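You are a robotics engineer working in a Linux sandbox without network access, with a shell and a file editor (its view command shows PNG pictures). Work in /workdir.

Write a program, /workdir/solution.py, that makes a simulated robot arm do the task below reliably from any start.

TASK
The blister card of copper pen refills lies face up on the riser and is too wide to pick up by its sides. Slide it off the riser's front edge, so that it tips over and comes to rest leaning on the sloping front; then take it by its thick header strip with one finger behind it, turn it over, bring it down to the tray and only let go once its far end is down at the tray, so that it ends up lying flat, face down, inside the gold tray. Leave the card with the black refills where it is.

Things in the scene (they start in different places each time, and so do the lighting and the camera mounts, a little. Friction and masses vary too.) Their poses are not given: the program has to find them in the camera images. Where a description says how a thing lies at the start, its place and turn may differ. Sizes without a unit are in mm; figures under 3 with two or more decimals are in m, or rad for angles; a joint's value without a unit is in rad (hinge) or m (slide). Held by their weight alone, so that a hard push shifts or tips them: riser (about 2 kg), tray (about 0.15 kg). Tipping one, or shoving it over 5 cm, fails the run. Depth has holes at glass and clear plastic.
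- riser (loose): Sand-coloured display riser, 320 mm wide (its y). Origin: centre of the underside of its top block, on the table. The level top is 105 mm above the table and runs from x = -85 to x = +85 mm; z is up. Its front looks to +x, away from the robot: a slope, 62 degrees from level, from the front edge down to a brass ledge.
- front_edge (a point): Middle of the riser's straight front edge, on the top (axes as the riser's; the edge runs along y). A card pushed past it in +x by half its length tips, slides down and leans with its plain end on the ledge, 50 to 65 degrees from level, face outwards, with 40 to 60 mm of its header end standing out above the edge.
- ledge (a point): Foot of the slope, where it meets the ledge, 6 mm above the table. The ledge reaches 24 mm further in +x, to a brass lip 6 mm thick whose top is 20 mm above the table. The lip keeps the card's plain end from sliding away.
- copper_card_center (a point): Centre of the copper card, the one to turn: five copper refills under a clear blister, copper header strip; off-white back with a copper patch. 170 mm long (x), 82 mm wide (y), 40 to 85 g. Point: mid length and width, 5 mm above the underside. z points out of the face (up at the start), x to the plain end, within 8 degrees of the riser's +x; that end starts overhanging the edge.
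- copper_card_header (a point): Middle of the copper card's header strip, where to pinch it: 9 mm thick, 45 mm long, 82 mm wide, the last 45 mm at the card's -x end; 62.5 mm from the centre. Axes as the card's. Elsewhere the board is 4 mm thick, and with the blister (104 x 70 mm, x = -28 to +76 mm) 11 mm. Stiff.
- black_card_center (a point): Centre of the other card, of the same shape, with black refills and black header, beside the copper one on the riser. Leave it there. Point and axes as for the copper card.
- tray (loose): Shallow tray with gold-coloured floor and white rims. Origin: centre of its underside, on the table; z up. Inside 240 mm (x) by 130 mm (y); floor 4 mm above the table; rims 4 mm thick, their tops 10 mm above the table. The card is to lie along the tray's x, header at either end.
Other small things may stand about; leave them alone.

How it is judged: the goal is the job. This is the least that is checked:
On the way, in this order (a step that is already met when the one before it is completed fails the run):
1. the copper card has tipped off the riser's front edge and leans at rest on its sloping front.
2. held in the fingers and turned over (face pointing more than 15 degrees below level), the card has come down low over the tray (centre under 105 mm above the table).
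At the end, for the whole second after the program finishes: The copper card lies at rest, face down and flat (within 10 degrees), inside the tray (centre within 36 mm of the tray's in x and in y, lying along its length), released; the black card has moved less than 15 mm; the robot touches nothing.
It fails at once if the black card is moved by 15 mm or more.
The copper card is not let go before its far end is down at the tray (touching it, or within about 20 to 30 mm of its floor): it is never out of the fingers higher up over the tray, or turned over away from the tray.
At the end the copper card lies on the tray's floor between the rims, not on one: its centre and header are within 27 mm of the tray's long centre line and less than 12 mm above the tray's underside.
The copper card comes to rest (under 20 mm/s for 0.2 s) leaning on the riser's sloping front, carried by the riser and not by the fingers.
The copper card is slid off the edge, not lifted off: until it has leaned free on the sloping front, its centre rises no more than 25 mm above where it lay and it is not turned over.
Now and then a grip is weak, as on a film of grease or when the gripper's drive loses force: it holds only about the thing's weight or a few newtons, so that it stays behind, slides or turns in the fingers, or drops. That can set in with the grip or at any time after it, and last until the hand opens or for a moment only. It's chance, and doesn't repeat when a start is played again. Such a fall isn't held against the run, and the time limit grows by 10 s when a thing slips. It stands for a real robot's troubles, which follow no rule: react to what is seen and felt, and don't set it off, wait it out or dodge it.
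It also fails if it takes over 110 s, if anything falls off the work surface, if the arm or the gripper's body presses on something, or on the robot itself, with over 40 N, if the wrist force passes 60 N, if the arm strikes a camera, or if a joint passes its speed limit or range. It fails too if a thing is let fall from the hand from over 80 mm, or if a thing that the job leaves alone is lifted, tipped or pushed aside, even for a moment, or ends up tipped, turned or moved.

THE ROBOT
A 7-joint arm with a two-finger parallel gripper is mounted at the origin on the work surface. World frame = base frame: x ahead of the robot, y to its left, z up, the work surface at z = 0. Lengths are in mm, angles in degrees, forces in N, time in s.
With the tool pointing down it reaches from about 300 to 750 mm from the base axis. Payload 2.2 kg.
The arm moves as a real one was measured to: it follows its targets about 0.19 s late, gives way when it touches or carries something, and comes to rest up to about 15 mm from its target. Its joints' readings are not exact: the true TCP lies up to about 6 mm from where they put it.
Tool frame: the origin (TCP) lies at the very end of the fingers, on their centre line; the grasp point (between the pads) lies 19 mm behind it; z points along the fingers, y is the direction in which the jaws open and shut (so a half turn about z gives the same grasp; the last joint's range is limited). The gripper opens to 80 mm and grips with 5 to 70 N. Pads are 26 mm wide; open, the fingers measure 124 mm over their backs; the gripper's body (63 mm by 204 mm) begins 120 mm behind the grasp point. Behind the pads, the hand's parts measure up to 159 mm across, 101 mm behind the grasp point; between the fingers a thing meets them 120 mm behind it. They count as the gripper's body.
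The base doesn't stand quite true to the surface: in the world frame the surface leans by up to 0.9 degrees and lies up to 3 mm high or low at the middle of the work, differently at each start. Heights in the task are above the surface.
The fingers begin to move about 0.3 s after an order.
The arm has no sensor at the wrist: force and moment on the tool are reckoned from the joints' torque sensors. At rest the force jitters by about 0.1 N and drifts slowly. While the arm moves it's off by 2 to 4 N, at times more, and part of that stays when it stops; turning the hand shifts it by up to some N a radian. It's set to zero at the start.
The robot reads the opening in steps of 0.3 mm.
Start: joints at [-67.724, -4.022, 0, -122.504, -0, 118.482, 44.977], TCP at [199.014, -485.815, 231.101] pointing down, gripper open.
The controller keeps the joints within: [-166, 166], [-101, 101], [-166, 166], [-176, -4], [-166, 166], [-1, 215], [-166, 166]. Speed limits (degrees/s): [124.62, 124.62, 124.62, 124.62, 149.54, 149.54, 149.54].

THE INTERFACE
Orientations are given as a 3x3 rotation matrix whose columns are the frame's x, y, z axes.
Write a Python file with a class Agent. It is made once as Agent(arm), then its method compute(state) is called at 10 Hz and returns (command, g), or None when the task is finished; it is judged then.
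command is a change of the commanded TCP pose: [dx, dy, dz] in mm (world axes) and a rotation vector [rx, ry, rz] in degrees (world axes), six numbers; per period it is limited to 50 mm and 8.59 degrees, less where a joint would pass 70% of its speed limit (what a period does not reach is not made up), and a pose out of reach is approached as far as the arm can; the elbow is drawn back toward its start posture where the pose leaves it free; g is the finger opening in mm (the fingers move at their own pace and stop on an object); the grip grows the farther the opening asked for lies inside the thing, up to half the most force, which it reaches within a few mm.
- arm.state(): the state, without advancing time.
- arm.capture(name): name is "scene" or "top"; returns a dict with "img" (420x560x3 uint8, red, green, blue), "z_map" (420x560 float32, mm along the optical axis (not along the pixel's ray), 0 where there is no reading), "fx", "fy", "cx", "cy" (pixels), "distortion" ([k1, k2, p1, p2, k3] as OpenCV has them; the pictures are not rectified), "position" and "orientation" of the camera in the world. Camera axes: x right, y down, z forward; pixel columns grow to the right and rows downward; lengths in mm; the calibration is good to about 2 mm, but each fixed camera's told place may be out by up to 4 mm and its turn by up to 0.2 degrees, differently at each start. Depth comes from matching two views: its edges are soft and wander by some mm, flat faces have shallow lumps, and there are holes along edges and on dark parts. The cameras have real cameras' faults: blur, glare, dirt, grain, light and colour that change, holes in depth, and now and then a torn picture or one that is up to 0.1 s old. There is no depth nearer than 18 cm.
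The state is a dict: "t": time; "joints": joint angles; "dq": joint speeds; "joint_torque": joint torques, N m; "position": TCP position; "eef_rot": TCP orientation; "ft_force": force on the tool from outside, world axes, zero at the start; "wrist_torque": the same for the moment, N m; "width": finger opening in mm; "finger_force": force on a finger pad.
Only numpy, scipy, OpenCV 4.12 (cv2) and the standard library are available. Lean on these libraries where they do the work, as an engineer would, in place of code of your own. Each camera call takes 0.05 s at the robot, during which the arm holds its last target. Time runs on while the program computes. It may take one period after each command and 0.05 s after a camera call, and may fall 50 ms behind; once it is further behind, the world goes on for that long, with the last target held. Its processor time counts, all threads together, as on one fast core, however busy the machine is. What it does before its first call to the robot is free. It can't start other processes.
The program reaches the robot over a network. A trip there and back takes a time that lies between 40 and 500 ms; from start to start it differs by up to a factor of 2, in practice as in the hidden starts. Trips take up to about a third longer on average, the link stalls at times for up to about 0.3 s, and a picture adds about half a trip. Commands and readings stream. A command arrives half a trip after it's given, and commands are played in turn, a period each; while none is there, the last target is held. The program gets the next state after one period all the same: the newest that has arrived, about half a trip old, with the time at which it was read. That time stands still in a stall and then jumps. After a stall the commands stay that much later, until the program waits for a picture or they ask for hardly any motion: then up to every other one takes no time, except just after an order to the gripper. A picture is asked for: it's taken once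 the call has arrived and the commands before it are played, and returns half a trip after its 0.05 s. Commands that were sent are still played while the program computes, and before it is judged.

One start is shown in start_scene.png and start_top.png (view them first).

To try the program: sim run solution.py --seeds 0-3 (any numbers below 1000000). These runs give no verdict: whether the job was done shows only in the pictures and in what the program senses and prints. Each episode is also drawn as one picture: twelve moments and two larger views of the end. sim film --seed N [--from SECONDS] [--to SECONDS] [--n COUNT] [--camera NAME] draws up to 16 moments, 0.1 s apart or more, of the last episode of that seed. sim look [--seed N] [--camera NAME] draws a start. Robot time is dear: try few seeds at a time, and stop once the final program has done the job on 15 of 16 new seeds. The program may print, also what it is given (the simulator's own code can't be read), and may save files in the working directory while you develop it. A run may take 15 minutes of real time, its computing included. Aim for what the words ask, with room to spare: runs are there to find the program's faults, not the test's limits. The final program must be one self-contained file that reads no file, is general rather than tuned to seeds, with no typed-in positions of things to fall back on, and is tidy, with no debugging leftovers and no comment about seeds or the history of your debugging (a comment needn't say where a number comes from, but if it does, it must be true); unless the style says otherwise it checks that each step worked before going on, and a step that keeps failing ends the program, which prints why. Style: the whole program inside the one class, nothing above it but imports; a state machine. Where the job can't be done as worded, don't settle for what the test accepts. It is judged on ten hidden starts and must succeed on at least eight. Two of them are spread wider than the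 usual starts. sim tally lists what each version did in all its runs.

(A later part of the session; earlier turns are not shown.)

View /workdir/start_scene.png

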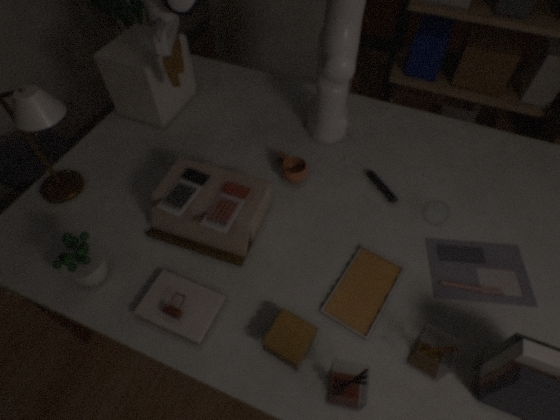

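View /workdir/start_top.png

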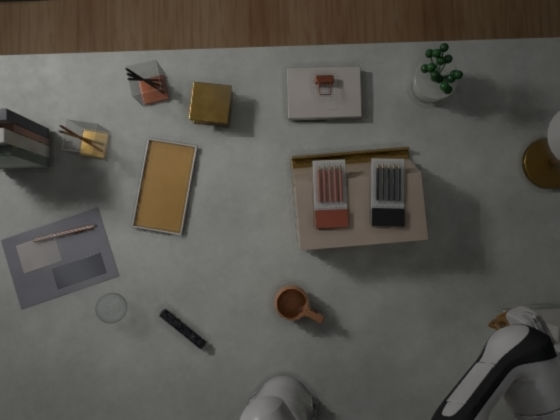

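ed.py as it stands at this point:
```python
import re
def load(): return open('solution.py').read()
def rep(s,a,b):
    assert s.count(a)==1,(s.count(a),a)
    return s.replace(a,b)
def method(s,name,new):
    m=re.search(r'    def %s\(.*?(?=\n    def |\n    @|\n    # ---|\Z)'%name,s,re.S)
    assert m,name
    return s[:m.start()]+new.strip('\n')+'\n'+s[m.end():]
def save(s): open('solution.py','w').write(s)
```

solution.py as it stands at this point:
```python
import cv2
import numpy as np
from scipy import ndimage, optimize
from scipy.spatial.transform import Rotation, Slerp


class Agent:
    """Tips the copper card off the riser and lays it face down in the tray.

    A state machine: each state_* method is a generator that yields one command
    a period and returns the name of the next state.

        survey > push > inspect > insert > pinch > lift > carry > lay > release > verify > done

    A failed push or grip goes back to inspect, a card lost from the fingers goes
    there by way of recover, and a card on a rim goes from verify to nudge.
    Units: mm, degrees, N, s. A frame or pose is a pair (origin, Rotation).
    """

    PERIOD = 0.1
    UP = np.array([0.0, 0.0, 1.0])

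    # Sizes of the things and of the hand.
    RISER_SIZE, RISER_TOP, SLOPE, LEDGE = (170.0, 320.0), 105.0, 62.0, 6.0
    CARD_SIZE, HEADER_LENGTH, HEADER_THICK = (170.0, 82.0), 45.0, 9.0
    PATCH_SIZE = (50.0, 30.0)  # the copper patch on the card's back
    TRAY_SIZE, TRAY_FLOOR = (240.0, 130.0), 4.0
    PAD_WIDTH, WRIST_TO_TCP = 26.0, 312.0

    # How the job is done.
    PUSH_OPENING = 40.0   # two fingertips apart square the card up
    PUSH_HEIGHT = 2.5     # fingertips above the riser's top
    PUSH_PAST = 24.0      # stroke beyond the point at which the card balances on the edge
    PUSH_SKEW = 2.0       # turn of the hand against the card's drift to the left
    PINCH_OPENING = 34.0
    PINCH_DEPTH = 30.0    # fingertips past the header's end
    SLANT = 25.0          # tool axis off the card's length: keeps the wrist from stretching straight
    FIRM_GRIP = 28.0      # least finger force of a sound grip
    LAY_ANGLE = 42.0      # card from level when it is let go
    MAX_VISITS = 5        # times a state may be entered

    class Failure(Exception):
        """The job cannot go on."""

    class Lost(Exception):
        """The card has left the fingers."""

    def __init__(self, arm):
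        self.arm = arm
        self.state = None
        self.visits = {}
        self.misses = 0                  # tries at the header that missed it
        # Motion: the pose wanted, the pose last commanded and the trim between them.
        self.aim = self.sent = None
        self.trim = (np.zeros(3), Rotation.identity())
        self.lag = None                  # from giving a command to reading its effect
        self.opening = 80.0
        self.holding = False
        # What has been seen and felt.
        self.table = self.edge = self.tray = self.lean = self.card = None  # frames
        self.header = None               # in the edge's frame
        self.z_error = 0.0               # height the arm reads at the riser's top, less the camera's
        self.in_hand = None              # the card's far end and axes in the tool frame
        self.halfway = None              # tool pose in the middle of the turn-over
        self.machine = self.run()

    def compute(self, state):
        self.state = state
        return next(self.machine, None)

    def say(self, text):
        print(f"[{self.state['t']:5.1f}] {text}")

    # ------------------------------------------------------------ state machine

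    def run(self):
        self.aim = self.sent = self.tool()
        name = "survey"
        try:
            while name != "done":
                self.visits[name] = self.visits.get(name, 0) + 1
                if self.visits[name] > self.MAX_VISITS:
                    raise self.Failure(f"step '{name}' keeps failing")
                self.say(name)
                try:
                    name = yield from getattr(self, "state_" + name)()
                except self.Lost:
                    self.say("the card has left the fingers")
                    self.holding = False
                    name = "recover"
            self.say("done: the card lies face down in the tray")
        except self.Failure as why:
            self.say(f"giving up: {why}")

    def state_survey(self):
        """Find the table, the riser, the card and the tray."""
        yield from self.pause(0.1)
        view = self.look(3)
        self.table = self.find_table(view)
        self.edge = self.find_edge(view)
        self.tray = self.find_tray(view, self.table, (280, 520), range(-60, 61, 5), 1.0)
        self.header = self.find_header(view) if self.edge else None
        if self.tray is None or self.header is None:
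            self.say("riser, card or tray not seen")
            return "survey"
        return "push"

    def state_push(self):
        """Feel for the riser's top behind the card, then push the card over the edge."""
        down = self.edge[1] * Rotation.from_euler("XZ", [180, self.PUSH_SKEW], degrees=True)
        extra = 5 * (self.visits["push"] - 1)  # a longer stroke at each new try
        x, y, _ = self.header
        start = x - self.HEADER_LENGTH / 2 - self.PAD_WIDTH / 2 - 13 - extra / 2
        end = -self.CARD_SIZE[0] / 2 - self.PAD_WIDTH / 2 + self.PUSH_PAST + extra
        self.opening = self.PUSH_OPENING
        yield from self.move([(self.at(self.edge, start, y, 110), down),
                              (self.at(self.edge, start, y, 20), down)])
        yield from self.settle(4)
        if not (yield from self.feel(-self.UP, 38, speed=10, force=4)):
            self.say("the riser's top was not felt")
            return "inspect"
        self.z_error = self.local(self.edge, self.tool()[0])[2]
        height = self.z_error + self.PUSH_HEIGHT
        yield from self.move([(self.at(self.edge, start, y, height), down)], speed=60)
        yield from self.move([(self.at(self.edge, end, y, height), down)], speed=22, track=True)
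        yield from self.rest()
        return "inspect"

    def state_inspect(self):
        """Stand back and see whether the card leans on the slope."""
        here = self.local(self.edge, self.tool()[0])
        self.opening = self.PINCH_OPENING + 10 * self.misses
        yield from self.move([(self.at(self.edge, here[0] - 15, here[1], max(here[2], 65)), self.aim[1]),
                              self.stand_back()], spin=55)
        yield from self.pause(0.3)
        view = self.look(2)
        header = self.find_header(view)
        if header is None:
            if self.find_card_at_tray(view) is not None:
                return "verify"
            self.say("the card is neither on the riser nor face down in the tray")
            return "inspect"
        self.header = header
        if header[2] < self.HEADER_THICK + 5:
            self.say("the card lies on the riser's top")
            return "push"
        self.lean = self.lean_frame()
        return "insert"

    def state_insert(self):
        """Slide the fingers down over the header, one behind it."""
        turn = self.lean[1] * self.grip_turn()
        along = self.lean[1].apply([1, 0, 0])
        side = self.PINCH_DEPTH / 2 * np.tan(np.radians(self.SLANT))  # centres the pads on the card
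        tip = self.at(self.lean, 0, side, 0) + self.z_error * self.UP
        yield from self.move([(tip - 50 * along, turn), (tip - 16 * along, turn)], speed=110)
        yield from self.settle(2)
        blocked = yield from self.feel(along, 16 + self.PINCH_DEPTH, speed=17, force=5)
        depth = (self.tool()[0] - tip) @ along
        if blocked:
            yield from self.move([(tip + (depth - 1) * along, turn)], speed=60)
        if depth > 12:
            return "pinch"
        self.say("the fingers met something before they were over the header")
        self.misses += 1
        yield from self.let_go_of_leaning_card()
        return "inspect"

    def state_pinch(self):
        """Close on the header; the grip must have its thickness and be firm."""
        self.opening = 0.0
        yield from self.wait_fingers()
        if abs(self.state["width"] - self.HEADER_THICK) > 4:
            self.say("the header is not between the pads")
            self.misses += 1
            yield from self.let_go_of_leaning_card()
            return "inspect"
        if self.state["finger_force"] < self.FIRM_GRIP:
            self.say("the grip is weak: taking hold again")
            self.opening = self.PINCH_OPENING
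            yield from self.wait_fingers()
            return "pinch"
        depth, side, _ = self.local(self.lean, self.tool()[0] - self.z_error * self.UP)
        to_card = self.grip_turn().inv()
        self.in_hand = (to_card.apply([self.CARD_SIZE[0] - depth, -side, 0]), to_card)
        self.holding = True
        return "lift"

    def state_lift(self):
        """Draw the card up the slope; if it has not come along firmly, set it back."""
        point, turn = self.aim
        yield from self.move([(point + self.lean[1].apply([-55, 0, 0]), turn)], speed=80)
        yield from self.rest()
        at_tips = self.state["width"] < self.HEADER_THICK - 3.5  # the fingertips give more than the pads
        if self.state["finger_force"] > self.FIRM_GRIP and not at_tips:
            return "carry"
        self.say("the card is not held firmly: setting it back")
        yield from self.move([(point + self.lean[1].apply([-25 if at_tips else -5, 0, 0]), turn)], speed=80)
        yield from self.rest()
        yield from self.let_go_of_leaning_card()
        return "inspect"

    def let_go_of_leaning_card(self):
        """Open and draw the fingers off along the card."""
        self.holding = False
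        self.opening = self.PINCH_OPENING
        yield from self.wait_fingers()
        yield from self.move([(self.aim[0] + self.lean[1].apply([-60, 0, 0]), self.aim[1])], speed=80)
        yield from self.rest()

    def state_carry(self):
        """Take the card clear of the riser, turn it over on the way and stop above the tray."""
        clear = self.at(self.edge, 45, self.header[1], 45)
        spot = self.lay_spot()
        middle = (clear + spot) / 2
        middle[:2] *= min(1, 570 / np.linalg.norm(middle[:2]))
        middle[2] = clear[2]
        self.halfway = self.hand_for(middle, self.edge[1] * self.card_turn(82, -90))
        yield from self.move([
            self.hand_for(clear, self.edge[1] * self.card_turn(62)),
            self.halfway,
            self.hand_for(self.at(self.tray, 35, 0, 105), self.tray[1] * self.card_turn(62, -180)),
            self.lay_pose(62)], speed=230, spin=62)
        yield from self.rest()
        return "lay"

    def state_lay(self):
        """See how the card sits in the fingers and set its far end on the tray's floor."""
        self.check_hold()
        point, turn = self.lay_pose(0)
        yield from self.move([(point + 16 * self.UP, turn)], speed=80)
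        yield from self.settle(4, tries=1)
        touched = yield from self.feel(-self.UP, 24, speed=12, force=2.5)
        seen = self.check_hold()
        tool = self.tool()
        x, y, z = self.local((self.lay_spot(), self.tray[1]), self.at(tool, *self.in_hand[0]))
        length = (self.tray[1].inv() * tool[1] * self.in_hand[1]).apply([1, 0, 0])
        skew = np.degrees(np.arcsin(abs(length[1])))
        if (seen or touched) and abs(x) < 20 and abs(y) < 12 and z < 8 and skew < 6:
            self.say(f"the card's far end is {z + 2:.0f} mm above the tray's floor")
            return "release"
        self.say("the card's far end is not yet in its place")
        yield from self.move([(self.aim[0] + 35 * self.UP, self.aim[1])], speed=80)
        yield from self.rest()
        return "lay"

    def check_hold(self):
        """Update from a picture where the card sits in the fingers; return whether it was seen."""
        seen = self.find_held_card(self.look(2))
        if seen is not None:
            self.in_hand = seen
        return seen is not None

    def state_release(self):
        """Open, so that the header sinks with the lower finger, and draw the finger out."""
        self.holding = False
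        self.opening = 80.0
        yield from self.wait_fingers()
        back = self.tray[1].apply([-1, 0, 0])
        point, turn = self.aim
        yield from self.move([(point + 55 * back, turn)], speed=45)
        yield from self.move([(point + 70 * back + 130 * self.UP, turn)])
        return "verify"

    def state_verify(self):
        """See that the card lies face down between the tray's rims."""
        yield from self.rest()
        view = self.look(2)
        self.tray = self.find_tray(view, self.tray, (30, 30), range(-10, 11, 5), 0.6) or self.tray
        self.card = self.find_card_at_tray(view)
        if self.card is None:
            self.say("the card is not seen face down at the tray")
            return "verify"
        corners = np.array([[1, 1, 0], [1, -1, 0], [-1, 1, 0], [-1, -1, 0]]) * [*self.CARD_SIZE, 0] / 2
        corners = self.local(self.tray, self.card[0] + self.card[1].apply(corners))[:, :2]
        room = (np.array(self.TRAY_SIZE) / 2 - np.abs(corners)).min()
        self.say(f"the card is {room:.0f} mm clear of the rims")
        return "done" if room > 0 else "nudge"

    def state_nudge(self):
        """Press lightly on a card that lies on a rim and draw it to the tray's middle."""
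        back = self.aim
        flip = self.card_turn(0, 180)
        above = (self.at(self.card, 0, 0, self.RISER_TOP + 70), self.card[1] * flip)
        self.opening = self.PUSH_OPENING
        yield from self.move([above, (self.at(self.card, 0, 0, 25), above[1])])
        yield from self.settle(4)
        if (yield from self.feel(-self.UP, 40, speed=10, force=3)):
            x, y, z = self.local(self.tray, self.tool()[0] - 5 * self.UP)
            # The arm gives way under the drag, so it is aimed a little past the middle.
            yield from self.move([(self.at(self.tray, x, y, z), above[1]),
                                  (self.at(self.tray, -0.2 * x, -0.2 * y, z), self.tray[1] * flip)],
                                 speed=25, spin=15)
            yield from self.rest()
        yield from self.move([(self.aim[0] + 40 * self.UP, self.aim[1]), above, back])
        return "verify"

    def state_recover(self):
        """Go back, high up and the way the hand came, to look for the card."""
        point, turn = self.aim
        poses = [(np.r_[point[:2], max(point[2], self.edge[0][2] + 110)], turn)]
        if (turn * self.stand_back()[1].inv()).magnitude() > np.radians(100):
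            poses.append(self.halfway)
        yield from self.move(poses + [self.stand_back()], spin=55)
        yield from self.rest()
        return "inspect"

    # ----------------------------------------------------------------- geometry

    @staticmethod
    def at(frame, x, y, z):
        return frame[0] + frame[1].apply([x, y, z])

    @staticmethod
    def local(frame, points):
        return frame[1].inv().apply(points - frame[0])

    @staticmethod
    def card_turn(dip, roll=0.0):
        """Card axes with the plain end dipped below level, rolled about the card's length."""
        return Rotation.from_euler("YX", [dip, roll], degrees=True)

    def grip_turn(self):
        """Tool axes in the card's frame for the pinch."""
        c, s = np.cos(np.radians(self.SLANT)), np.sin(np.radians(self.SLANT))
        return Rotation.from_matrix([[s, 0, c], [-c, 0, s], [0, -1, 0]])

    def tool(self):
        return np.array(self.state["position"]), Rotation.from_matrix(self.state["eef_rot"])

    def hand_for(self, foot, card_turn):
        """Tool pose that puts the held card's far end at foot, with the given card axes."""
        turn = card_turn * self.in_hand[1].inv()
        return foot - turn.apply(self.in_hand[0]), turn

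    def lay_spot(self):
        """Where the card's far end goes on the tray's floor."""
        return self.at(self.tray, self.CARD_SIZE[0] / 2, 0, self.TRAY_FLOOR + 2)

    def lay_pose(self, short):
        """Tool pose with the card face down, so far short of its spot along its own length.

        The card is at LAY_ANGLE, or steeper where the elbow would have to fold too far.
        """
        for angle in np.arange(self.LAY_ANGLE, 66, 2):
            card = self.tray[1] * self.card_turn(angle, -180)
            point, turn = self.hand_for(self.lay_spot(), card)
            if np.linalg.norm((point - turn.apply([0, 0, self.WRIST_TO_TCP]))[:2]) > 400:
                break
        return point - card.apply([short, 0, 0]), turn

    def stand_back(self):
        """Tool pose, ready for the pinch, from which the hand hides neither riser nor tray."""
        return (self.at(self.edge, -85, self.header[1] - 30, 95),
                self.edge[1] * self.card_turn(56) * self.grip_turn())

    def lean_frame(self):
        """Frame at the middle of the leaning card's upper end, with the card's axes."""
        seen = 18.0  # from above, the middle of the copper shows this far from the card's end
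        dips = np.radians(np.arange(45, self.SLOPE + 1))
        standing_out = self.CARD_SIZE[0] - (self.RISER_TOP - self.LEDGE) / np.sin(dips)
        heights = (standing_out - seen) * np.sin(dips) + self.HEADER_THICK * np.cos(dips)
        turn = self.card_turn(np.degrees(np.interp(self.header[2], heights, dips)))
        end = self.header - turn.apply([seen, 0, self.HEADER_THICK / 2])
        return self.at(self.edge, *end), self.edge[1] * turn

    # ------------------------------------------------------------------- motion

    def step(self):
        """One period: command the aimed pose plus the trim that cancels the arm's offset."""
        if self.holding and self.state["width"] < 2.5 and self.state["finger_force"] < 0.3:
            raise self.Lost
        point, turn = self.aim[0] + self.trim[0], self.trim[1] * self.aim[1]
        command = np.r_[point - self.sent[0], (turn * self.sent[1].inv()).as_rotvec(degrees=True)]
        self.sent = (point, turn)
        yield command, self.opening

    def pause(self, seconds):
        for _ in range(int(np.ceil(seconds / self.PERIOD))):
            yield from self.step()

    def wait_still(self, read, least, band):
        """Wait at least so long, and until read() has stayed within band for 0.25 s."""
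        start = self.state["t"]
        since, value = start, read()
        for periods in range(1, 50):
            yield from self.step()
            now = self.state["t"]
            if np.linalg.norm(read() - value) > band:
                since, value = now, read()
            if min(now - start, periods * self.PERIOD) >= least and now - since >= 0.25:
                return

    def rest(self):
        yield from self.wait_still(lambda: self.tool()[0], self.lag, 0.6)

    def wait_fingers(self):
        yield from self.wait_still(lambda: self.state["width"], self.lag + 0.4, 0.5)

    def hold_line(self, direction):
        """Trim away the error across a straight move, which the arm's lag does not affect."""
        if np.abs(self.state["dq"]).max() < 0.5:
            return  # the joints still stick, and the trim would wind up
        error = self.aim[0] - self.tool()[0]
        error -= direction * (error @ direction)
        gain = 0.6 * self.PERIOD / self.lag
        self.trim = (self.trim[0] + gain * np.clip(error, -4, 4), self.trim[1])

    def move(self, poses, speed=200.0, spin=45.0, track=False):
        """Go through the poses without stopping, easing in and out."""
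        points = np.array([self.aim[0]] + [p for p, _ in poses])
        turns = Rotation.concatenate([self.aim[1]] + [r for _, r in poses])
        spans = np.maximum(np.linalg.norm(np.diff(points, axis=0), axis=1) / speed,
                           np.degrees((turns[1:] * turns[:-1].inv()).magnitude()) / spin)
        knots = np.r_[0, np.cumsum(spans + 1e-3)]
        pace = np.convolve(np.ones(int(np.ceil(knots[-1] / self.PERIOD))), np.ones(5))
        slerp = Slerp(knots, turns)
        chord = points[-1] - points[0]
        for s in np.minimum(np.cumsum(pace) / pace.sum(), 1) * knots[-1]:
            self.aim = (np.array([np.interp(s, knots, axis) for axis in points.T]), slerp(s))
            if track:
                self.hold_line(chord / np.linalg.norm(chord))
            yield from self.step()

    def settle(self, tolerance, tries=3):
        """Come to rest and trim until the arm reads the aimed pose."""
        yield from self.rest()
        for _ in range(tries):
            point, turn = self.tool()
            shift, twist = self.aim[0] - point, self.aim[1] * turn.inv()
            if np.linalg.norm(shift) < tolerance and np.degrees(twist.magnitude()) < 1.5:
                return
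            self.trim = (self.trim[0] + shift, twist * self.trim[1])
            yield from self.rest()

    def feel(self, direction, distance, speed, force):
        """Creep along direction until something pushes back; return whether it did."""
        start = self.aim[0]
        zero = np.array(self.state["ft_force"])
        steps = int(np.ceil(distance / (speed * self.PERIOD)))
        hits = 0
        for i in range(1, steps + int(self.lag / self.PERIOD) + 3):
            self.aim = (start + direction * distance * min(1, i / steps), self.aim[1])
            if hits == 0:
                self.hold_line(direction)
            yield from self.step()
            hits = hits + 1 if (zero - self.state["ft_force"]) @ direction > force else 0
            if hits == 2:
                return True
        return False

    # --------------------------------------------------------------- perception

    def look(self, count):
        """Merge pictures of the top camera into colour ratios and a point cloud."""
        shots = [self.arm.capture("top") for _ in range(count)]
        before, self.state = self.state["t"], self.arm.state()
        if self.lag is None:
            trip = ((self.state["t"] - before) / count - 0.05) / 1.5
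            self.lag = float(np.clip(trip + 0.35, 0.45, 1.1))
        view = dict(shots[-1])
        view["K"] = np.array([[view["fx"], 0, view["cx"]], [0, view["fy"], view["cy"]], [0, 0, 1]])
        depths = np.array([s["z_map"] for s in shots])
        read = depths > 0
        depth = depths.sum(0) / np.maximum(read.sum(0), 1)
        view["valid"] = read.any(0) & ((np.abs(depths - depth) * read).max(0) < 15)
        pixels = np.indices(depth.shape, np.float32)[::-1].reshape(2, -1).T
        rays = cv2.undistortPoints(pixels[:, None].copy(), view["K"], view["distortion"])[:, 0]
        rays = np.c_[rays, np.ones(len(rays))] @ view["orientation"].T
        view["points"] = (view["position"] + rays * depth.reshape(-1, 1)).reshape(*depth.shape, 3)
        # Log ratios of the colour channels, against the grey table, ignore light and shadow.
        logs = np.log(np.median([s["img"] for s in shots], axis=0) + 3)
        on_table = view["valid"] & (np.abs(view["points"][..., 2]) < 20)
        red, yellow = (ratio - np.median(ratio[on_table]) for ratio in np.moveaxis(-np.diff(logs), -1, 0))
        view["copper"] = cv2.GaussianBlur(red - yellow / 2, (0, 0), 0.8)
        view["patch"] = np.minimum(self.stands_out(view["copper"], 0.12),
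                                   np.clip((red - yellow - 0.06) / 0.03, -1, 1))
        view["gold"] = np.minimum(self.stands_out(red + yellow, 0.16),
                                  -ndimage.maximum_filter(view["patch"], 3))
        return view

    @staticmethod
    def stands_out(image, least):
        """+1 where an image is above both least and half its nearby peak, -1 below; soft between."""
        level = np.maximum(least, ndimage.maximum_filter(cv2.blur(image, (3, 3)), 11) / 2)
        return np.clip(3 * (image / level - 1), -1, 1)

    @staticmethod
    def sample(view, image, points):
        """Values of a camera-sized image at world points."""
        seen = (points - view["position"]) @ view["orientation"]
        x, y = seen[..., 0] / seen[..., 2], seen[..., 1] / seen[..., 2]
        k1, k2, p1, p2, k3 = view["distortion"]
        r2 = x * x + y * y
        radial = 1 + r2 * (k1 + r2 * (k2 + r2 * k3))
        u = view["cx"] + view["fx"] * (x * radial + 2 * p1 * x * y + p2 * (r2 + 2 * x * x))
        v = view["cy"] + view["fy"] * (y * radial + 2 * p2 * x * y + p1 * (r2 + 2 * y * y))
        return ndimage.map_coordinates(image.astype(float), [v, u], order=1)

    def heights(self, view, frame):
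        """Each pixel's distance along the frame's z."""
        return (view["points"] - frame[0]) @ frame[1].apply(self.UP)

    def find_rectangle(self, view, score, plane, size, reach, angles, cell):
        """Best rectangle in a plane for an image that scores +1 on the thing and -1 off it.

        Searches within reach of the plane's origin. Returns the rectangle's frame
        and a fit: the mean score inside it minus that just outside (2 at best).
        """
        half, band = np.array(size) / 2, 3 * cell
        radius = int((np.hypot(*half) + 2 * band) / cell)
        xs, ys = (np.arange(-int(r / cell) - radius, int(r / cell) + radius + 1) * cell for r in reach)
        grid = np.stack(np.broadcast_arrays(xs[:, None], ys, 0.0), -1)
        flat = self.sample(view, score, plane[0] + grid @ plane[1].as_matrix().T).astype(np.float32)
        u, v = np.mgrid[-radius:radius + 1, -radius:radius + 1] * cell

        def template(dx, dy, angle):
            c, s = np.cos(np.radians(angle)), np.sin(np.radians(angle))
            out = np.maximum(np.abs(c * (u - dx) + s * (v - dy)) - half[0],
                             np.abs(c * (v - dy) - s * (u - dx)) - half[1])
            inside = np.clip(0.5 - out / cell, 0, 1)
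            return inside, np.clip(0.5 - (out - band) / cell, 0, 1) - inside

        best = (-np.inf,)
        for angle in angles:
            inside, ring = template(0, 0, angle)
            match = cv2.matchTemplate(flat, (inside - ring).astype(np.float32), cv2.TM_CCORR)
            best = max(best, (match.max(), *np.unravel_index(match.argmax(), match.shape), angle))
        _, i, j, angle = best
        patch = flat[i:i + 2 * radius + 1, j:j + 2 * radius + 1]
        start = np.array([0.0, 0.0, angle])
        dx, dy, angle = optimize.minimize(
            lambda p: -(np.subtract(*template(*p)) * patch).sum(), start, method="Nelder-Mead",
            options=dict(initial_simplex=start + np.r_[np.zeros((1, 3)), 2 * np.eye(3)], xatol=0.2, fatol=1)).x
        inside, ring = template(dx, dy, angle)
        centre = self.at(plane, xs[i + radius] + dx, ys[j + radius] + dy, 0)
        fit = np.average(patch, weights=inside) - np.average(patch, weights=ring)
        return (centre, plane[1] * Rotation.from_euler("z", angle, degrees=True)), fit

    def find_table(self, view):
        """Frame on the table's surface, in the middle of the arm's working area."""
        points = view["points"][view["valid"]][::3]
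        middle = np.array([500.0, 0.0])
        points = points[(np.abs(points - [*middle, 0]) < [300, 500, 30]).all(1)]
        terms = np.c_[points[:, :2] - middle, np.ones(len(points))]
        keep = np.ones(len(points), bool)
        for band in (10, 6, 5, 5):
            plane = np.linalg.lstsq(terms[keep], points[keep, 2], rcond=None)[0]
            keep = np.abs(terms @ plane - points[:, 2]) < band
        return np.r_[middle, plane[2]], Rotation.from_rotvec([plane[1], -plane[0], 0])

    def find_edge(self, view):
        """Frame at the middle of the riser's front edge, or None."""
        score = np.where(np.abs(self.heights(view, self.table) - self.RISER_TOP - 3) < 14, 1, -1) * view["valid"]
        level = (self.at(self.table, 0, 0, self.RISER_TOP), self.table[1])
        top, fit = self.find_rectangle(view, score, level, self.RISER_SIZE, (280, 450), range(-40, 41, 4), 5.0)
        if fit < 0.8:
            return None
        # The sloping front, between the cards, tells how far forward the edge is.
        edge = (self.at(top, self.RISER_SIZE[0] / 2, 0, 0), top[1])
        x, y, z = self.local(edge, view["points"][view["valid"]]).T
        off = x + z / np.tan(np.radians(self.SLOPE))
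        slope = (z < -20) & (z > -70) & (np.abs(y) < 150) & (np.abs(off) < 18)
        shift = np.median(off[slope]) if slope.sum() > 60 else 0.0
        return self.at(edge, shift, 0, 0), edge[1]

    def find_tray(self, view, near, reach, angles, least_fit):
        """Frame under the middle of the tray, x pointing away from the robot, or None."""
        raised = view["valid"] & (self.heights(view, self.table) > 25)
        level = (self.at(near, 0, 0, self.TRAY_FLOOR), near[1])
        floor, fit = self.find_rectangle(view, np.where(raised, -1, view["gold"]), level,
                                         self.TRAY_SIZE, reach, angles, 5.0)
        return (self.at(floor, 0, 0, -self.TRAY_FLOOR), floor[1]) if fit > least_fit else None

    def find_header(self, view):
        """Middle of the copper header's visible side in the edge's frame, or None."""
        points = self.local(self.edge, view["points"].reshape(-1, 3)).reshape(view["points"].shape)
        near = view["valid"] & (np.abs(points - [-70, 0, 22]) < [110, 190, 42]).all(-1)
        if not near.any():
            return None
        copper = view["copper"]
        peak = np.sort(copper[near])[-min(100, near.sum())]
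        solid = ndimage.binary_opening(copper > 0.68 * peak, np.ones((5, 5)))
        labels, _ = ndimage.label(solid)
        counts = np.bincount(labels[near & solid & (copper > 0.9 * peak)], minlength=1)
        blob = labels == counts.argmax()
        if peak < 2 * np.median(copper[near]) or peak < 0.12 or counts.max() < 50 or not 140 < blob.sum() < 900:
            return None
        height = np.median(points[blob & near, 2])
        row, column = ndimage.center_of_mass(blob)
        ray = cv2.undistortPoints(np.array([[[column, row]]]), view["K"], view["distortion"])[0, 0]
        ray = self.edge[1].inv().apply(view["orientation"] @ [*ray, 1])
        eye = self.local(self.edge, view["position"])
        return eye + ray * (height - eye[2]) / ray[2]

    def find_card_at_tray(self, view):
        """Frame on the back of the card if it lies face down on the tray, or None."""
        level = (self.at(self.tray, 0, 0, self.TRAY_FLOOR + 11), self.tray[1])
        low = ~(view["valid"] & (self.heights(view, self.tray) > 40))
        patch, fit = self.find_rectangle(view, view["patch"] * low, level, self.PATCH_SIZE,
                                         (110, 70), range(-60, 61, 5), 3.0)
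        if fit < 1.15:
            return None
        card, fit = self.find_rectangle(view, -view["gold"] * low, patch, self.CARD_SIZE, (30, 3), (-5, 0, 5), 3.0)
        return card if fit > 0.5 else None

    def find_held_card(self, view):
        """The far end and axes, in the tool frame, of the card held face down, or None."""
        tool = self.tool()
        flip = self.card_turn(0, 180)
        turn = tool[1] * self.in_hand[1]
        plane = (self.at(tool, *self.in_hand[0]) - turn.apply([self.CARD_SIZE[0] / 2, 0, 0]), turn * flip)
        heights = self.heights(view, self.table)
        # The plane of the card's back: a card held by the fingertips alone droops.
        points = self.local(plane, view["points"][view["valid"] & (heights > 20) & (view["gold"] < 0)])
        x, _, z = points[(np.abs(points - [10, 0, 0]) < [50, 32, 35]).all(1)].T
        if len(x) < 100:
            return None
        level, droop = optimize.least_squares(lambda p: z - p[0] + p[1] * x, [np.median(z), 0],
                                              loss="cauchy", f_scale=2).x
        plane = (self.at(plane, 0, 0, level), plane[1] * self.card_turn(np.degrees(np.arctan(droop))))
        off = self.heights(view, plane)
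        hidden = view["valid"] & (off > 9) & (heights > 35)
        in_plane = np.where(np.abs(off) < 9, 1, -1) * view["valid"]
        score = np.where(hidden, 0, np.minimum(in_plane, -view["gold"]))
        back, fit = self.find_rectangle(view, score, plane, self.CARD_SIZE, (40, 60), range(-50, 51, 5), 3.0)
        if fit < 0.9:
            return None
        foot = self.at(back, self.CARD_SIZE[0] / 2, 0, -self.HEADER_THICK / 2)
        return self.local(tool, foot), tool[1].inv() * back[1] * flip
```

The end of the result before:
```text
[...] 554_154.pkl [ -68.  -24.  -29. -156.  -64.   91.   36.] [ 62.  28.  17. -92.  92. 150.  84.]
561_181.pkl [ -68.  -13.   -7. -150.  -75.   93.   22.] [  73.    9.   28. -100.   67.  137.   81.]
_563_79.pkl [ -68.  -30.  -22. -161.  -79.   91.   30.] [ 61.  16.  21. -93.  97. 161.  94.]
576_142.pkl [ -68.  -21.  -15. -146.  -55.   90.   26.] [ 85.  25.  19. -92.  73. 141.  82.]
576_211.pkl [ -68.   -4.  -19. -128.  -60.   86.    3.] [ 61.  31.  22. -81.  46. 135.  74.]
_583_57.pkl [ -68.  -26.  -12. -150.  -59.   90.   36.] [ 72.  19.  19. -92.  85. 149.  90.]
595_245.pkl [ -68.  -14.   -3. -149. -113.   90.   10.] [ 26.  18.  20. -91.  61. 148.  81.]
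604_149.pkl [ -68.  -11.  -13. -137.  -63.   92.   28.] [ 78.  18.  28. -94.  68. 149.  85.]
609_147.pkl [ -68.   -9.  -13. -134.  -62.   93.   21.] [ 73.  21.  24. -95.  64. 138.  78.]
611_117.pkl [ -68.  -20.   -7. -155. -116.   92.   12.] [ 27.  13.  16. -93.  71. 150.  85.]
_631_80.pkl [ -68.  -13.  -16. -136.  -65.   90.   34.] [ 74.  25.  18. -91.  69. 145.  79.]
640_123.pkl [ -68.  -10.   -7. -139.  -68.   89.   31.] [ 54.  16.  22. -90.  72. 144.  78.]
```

```bash
cd /workdir; python3 - <<'E'
from ed import *
s=load()
s=rep(s,'''f"the card's far end is {z + 2:.0f} mm above the tray's floor"''','''f"the card's far end is down, {np.linalg.norm([x, y, z]):.0f} mm from its spot"''')
save(s)
E
sim run solution.py --seeds 100-107 > o2.txt; cat > sm.py <<'E'
import sys,re
print(re.sub(r'\n +\[ *([\d.]+)\] ',r' | \1 ',open(sys.argv[1]).read()).replace('  peaks (forces smoothed over 0.04 s; joint_speed as a share of its limit)',''))
E
python3 sm.py o2.txt
```

```text
seed 100: ran (54.78 s, 0.67 s of it while the program computed)
: {'wrist_N': 9.74, 'joint_speed': 0.55}
  printed: | 0.0 survey | 1.2 push | 14.6 inspect | 18.1 insert | 25.6 pinch | 26.8 lift | 29.4 carry | 36.5 lay | 44.7 the card's far end is down, 5 mm from its spot | 44.7 release | 49.3 verify | 53.2 the card is 22 mm clear of the rims | 53.2 done: the card lies face down in the tray
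seed 101: ran (53.49 s, 0.86 s of it while the program computed)
: {'wrist_N': 10.81, 'joint_speed': 0.32}
  printed: | 0.0 survey | 1.6 push | 13.1 inspect | 17.1 insert | 25.0 pinch | 26.3 lift | 28.9 carry | 35.4 lay | 44.2 the card's far end is down, 6 mm from its spot | 44.2 release | 48.9 verify | 51.8 the card is 16 mm clear of the rims | 51.8 done: the card lies face down in the tray
seed 102: ran (69.12 s, 0.96 s of it while the program computed)
: {'wrist_N': 6.67, 'joint_speed': 0.35}
  printed: | 0.0 survey | 1.3 push | 13.7 inspect | 17.4 insert | 24.8 pinch | 26.0 lift | 28.7 carry | 34.9 lay | 42.4 the card's far end is down, 3 mm from its spot | 42.4 release | 47.2 verify | 50.2 the card is -0 mm clear of the rims | 50.2 nudge | 64.8 verify | 67.6 the card is 20 mm clear of the rims | 67.6 done: the card lies face down in the tray
seed 103: ran (54.16 s, 0.9 s of it while the program computed)
: {'wrist_N': 9.68, 'joint_speed': 0.43}
  printed: | 0.0 survey | 1.1 push | 14.4 inspect | 18.0 insert | 25.8 pinch | 27.1 lift | 30.3 carry | 37.2 lay | 45.8 the card's far end is down, 3 mm from its spot | 45.8 release | 50.4 verify | 52.6 the card is 22 mm clear of the rims | 52.6 done: the card lies face down in the tray
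seed 104: ran (52.7 s, 0.68 s of it while the program computed)
: {'wrist_N': 9.59, 'joint_speed': 0.61}
  printed: | 0.0 survey | 1.3 push | 14.9 inspect | 18.5 insert | 26.5 pinch | 27.8 lift | 30.9 carry | 36.3 lay | 44.0 the card's far end is down, 8 mm from its spot | 44.0 release | 48.8 verify | 51.1 the card is 19 mm clear of the rims | 51.1 done: the card lies face down in the tray
seed 105: ran (79.03 s, 0.71 s of it while the program computed)
: {'wrist_N': 9.33, 'joint_speed': 0.21}
  printed: | 0.0 survey | 1.3 push | 13.9 inspect | 17.7 the card lies on the riser's top | 17.7 push | 30.1 inspect | 33.7 the card lies on the riser's top | 33.7 push | 45.4 inspect | 49.0 the card lies on the riser's top | 49.0 push | 59.5 inspect | 63.1 the card lies on the riser's top | 63.1 push | 73.9 inspect | 77.5 the card lies on the riser's top | 77.5 giving up: step 'push' keeps failing
seed 106: ran (53.61 s, 0.83 s of it while the program computed)
: {'wrist_N': 9.98, 'joint_speed': 0.63}
  printed: | 0.0 survey | 1.4 push | 16.0 inspect | 19.6 insert | 26.9 pinch | 28.2 lift | 30.8 carry | 36.7 lay | 44.9 the card's far end is down, 8 mm from its spot | 44.9 release | 49.6 verify | 52.1 the card is 18 mm clear of the rims | 52.1 done: the card lies face down in the tray
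seed 107: ran (71.83 s, 1.16 s of it while the program computed)
: {'wrist_N': 8.03, 'joint_speed': 0.55}
  printed: | 0.0 survey | 1.4 push | 14.4 inspect | 18.2 insert | 25.6 pinch | 26.9 lift | 29.0 the card is not held firmly: setting it back | 34.7 inspect | 36.8 insert | 45.4 pinch | 46.8 lift | 49.0 carry | 54.5 lay | 63.2 the card's far end is down, 8 mm from its spot | 63.2 release | 68.0 verify | 70.2 the card is 20 mm clear of the rims | 70.2 done: the card lies face down in the tray
seed 100 drawn, picture: /workdir/pics/film_33_100.png
seed 101 drawn, picture: /workdir/pics/film_33_101.png
seed 102 drawn, picture: /workdir/pics/film_33_102.png
seed 103 drawn, picture: /workdir/pics/film_33_103.png
seed 104 drawn, picture: /workdir/pics/film_33_104.png
seed 105 drawn, picture: /workdir/pics/film_33_105.png
seed 106 drawn, picture: /workdir/pics/film_33_106.png
seed 107 drawn, picture: /workdir/pics/film_33_107.png
8 run
```

View /workdir/pics/film_33_105.png

```bash
cd /workdir; sim film --seed 102 --from 42 --to 51 --n 12 --camera top; sim film --seed 105 --from 7 --to 18 --n 12 --camera scene
```

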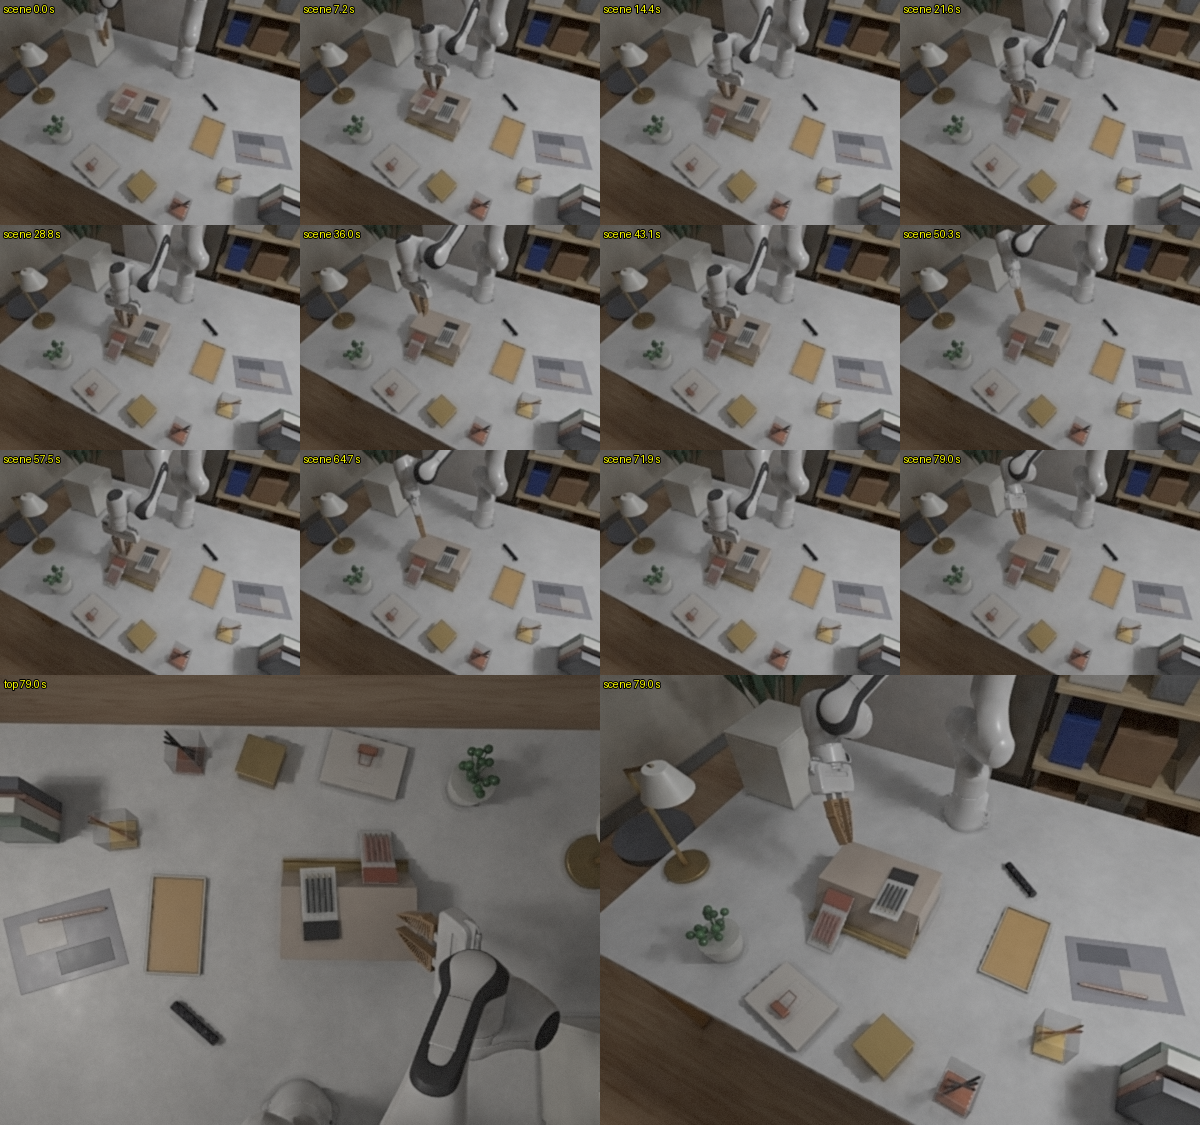

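```text
picture: /workdir/pics/part_1_102.png
picture: /workdir/pics/part_2_105.png
```

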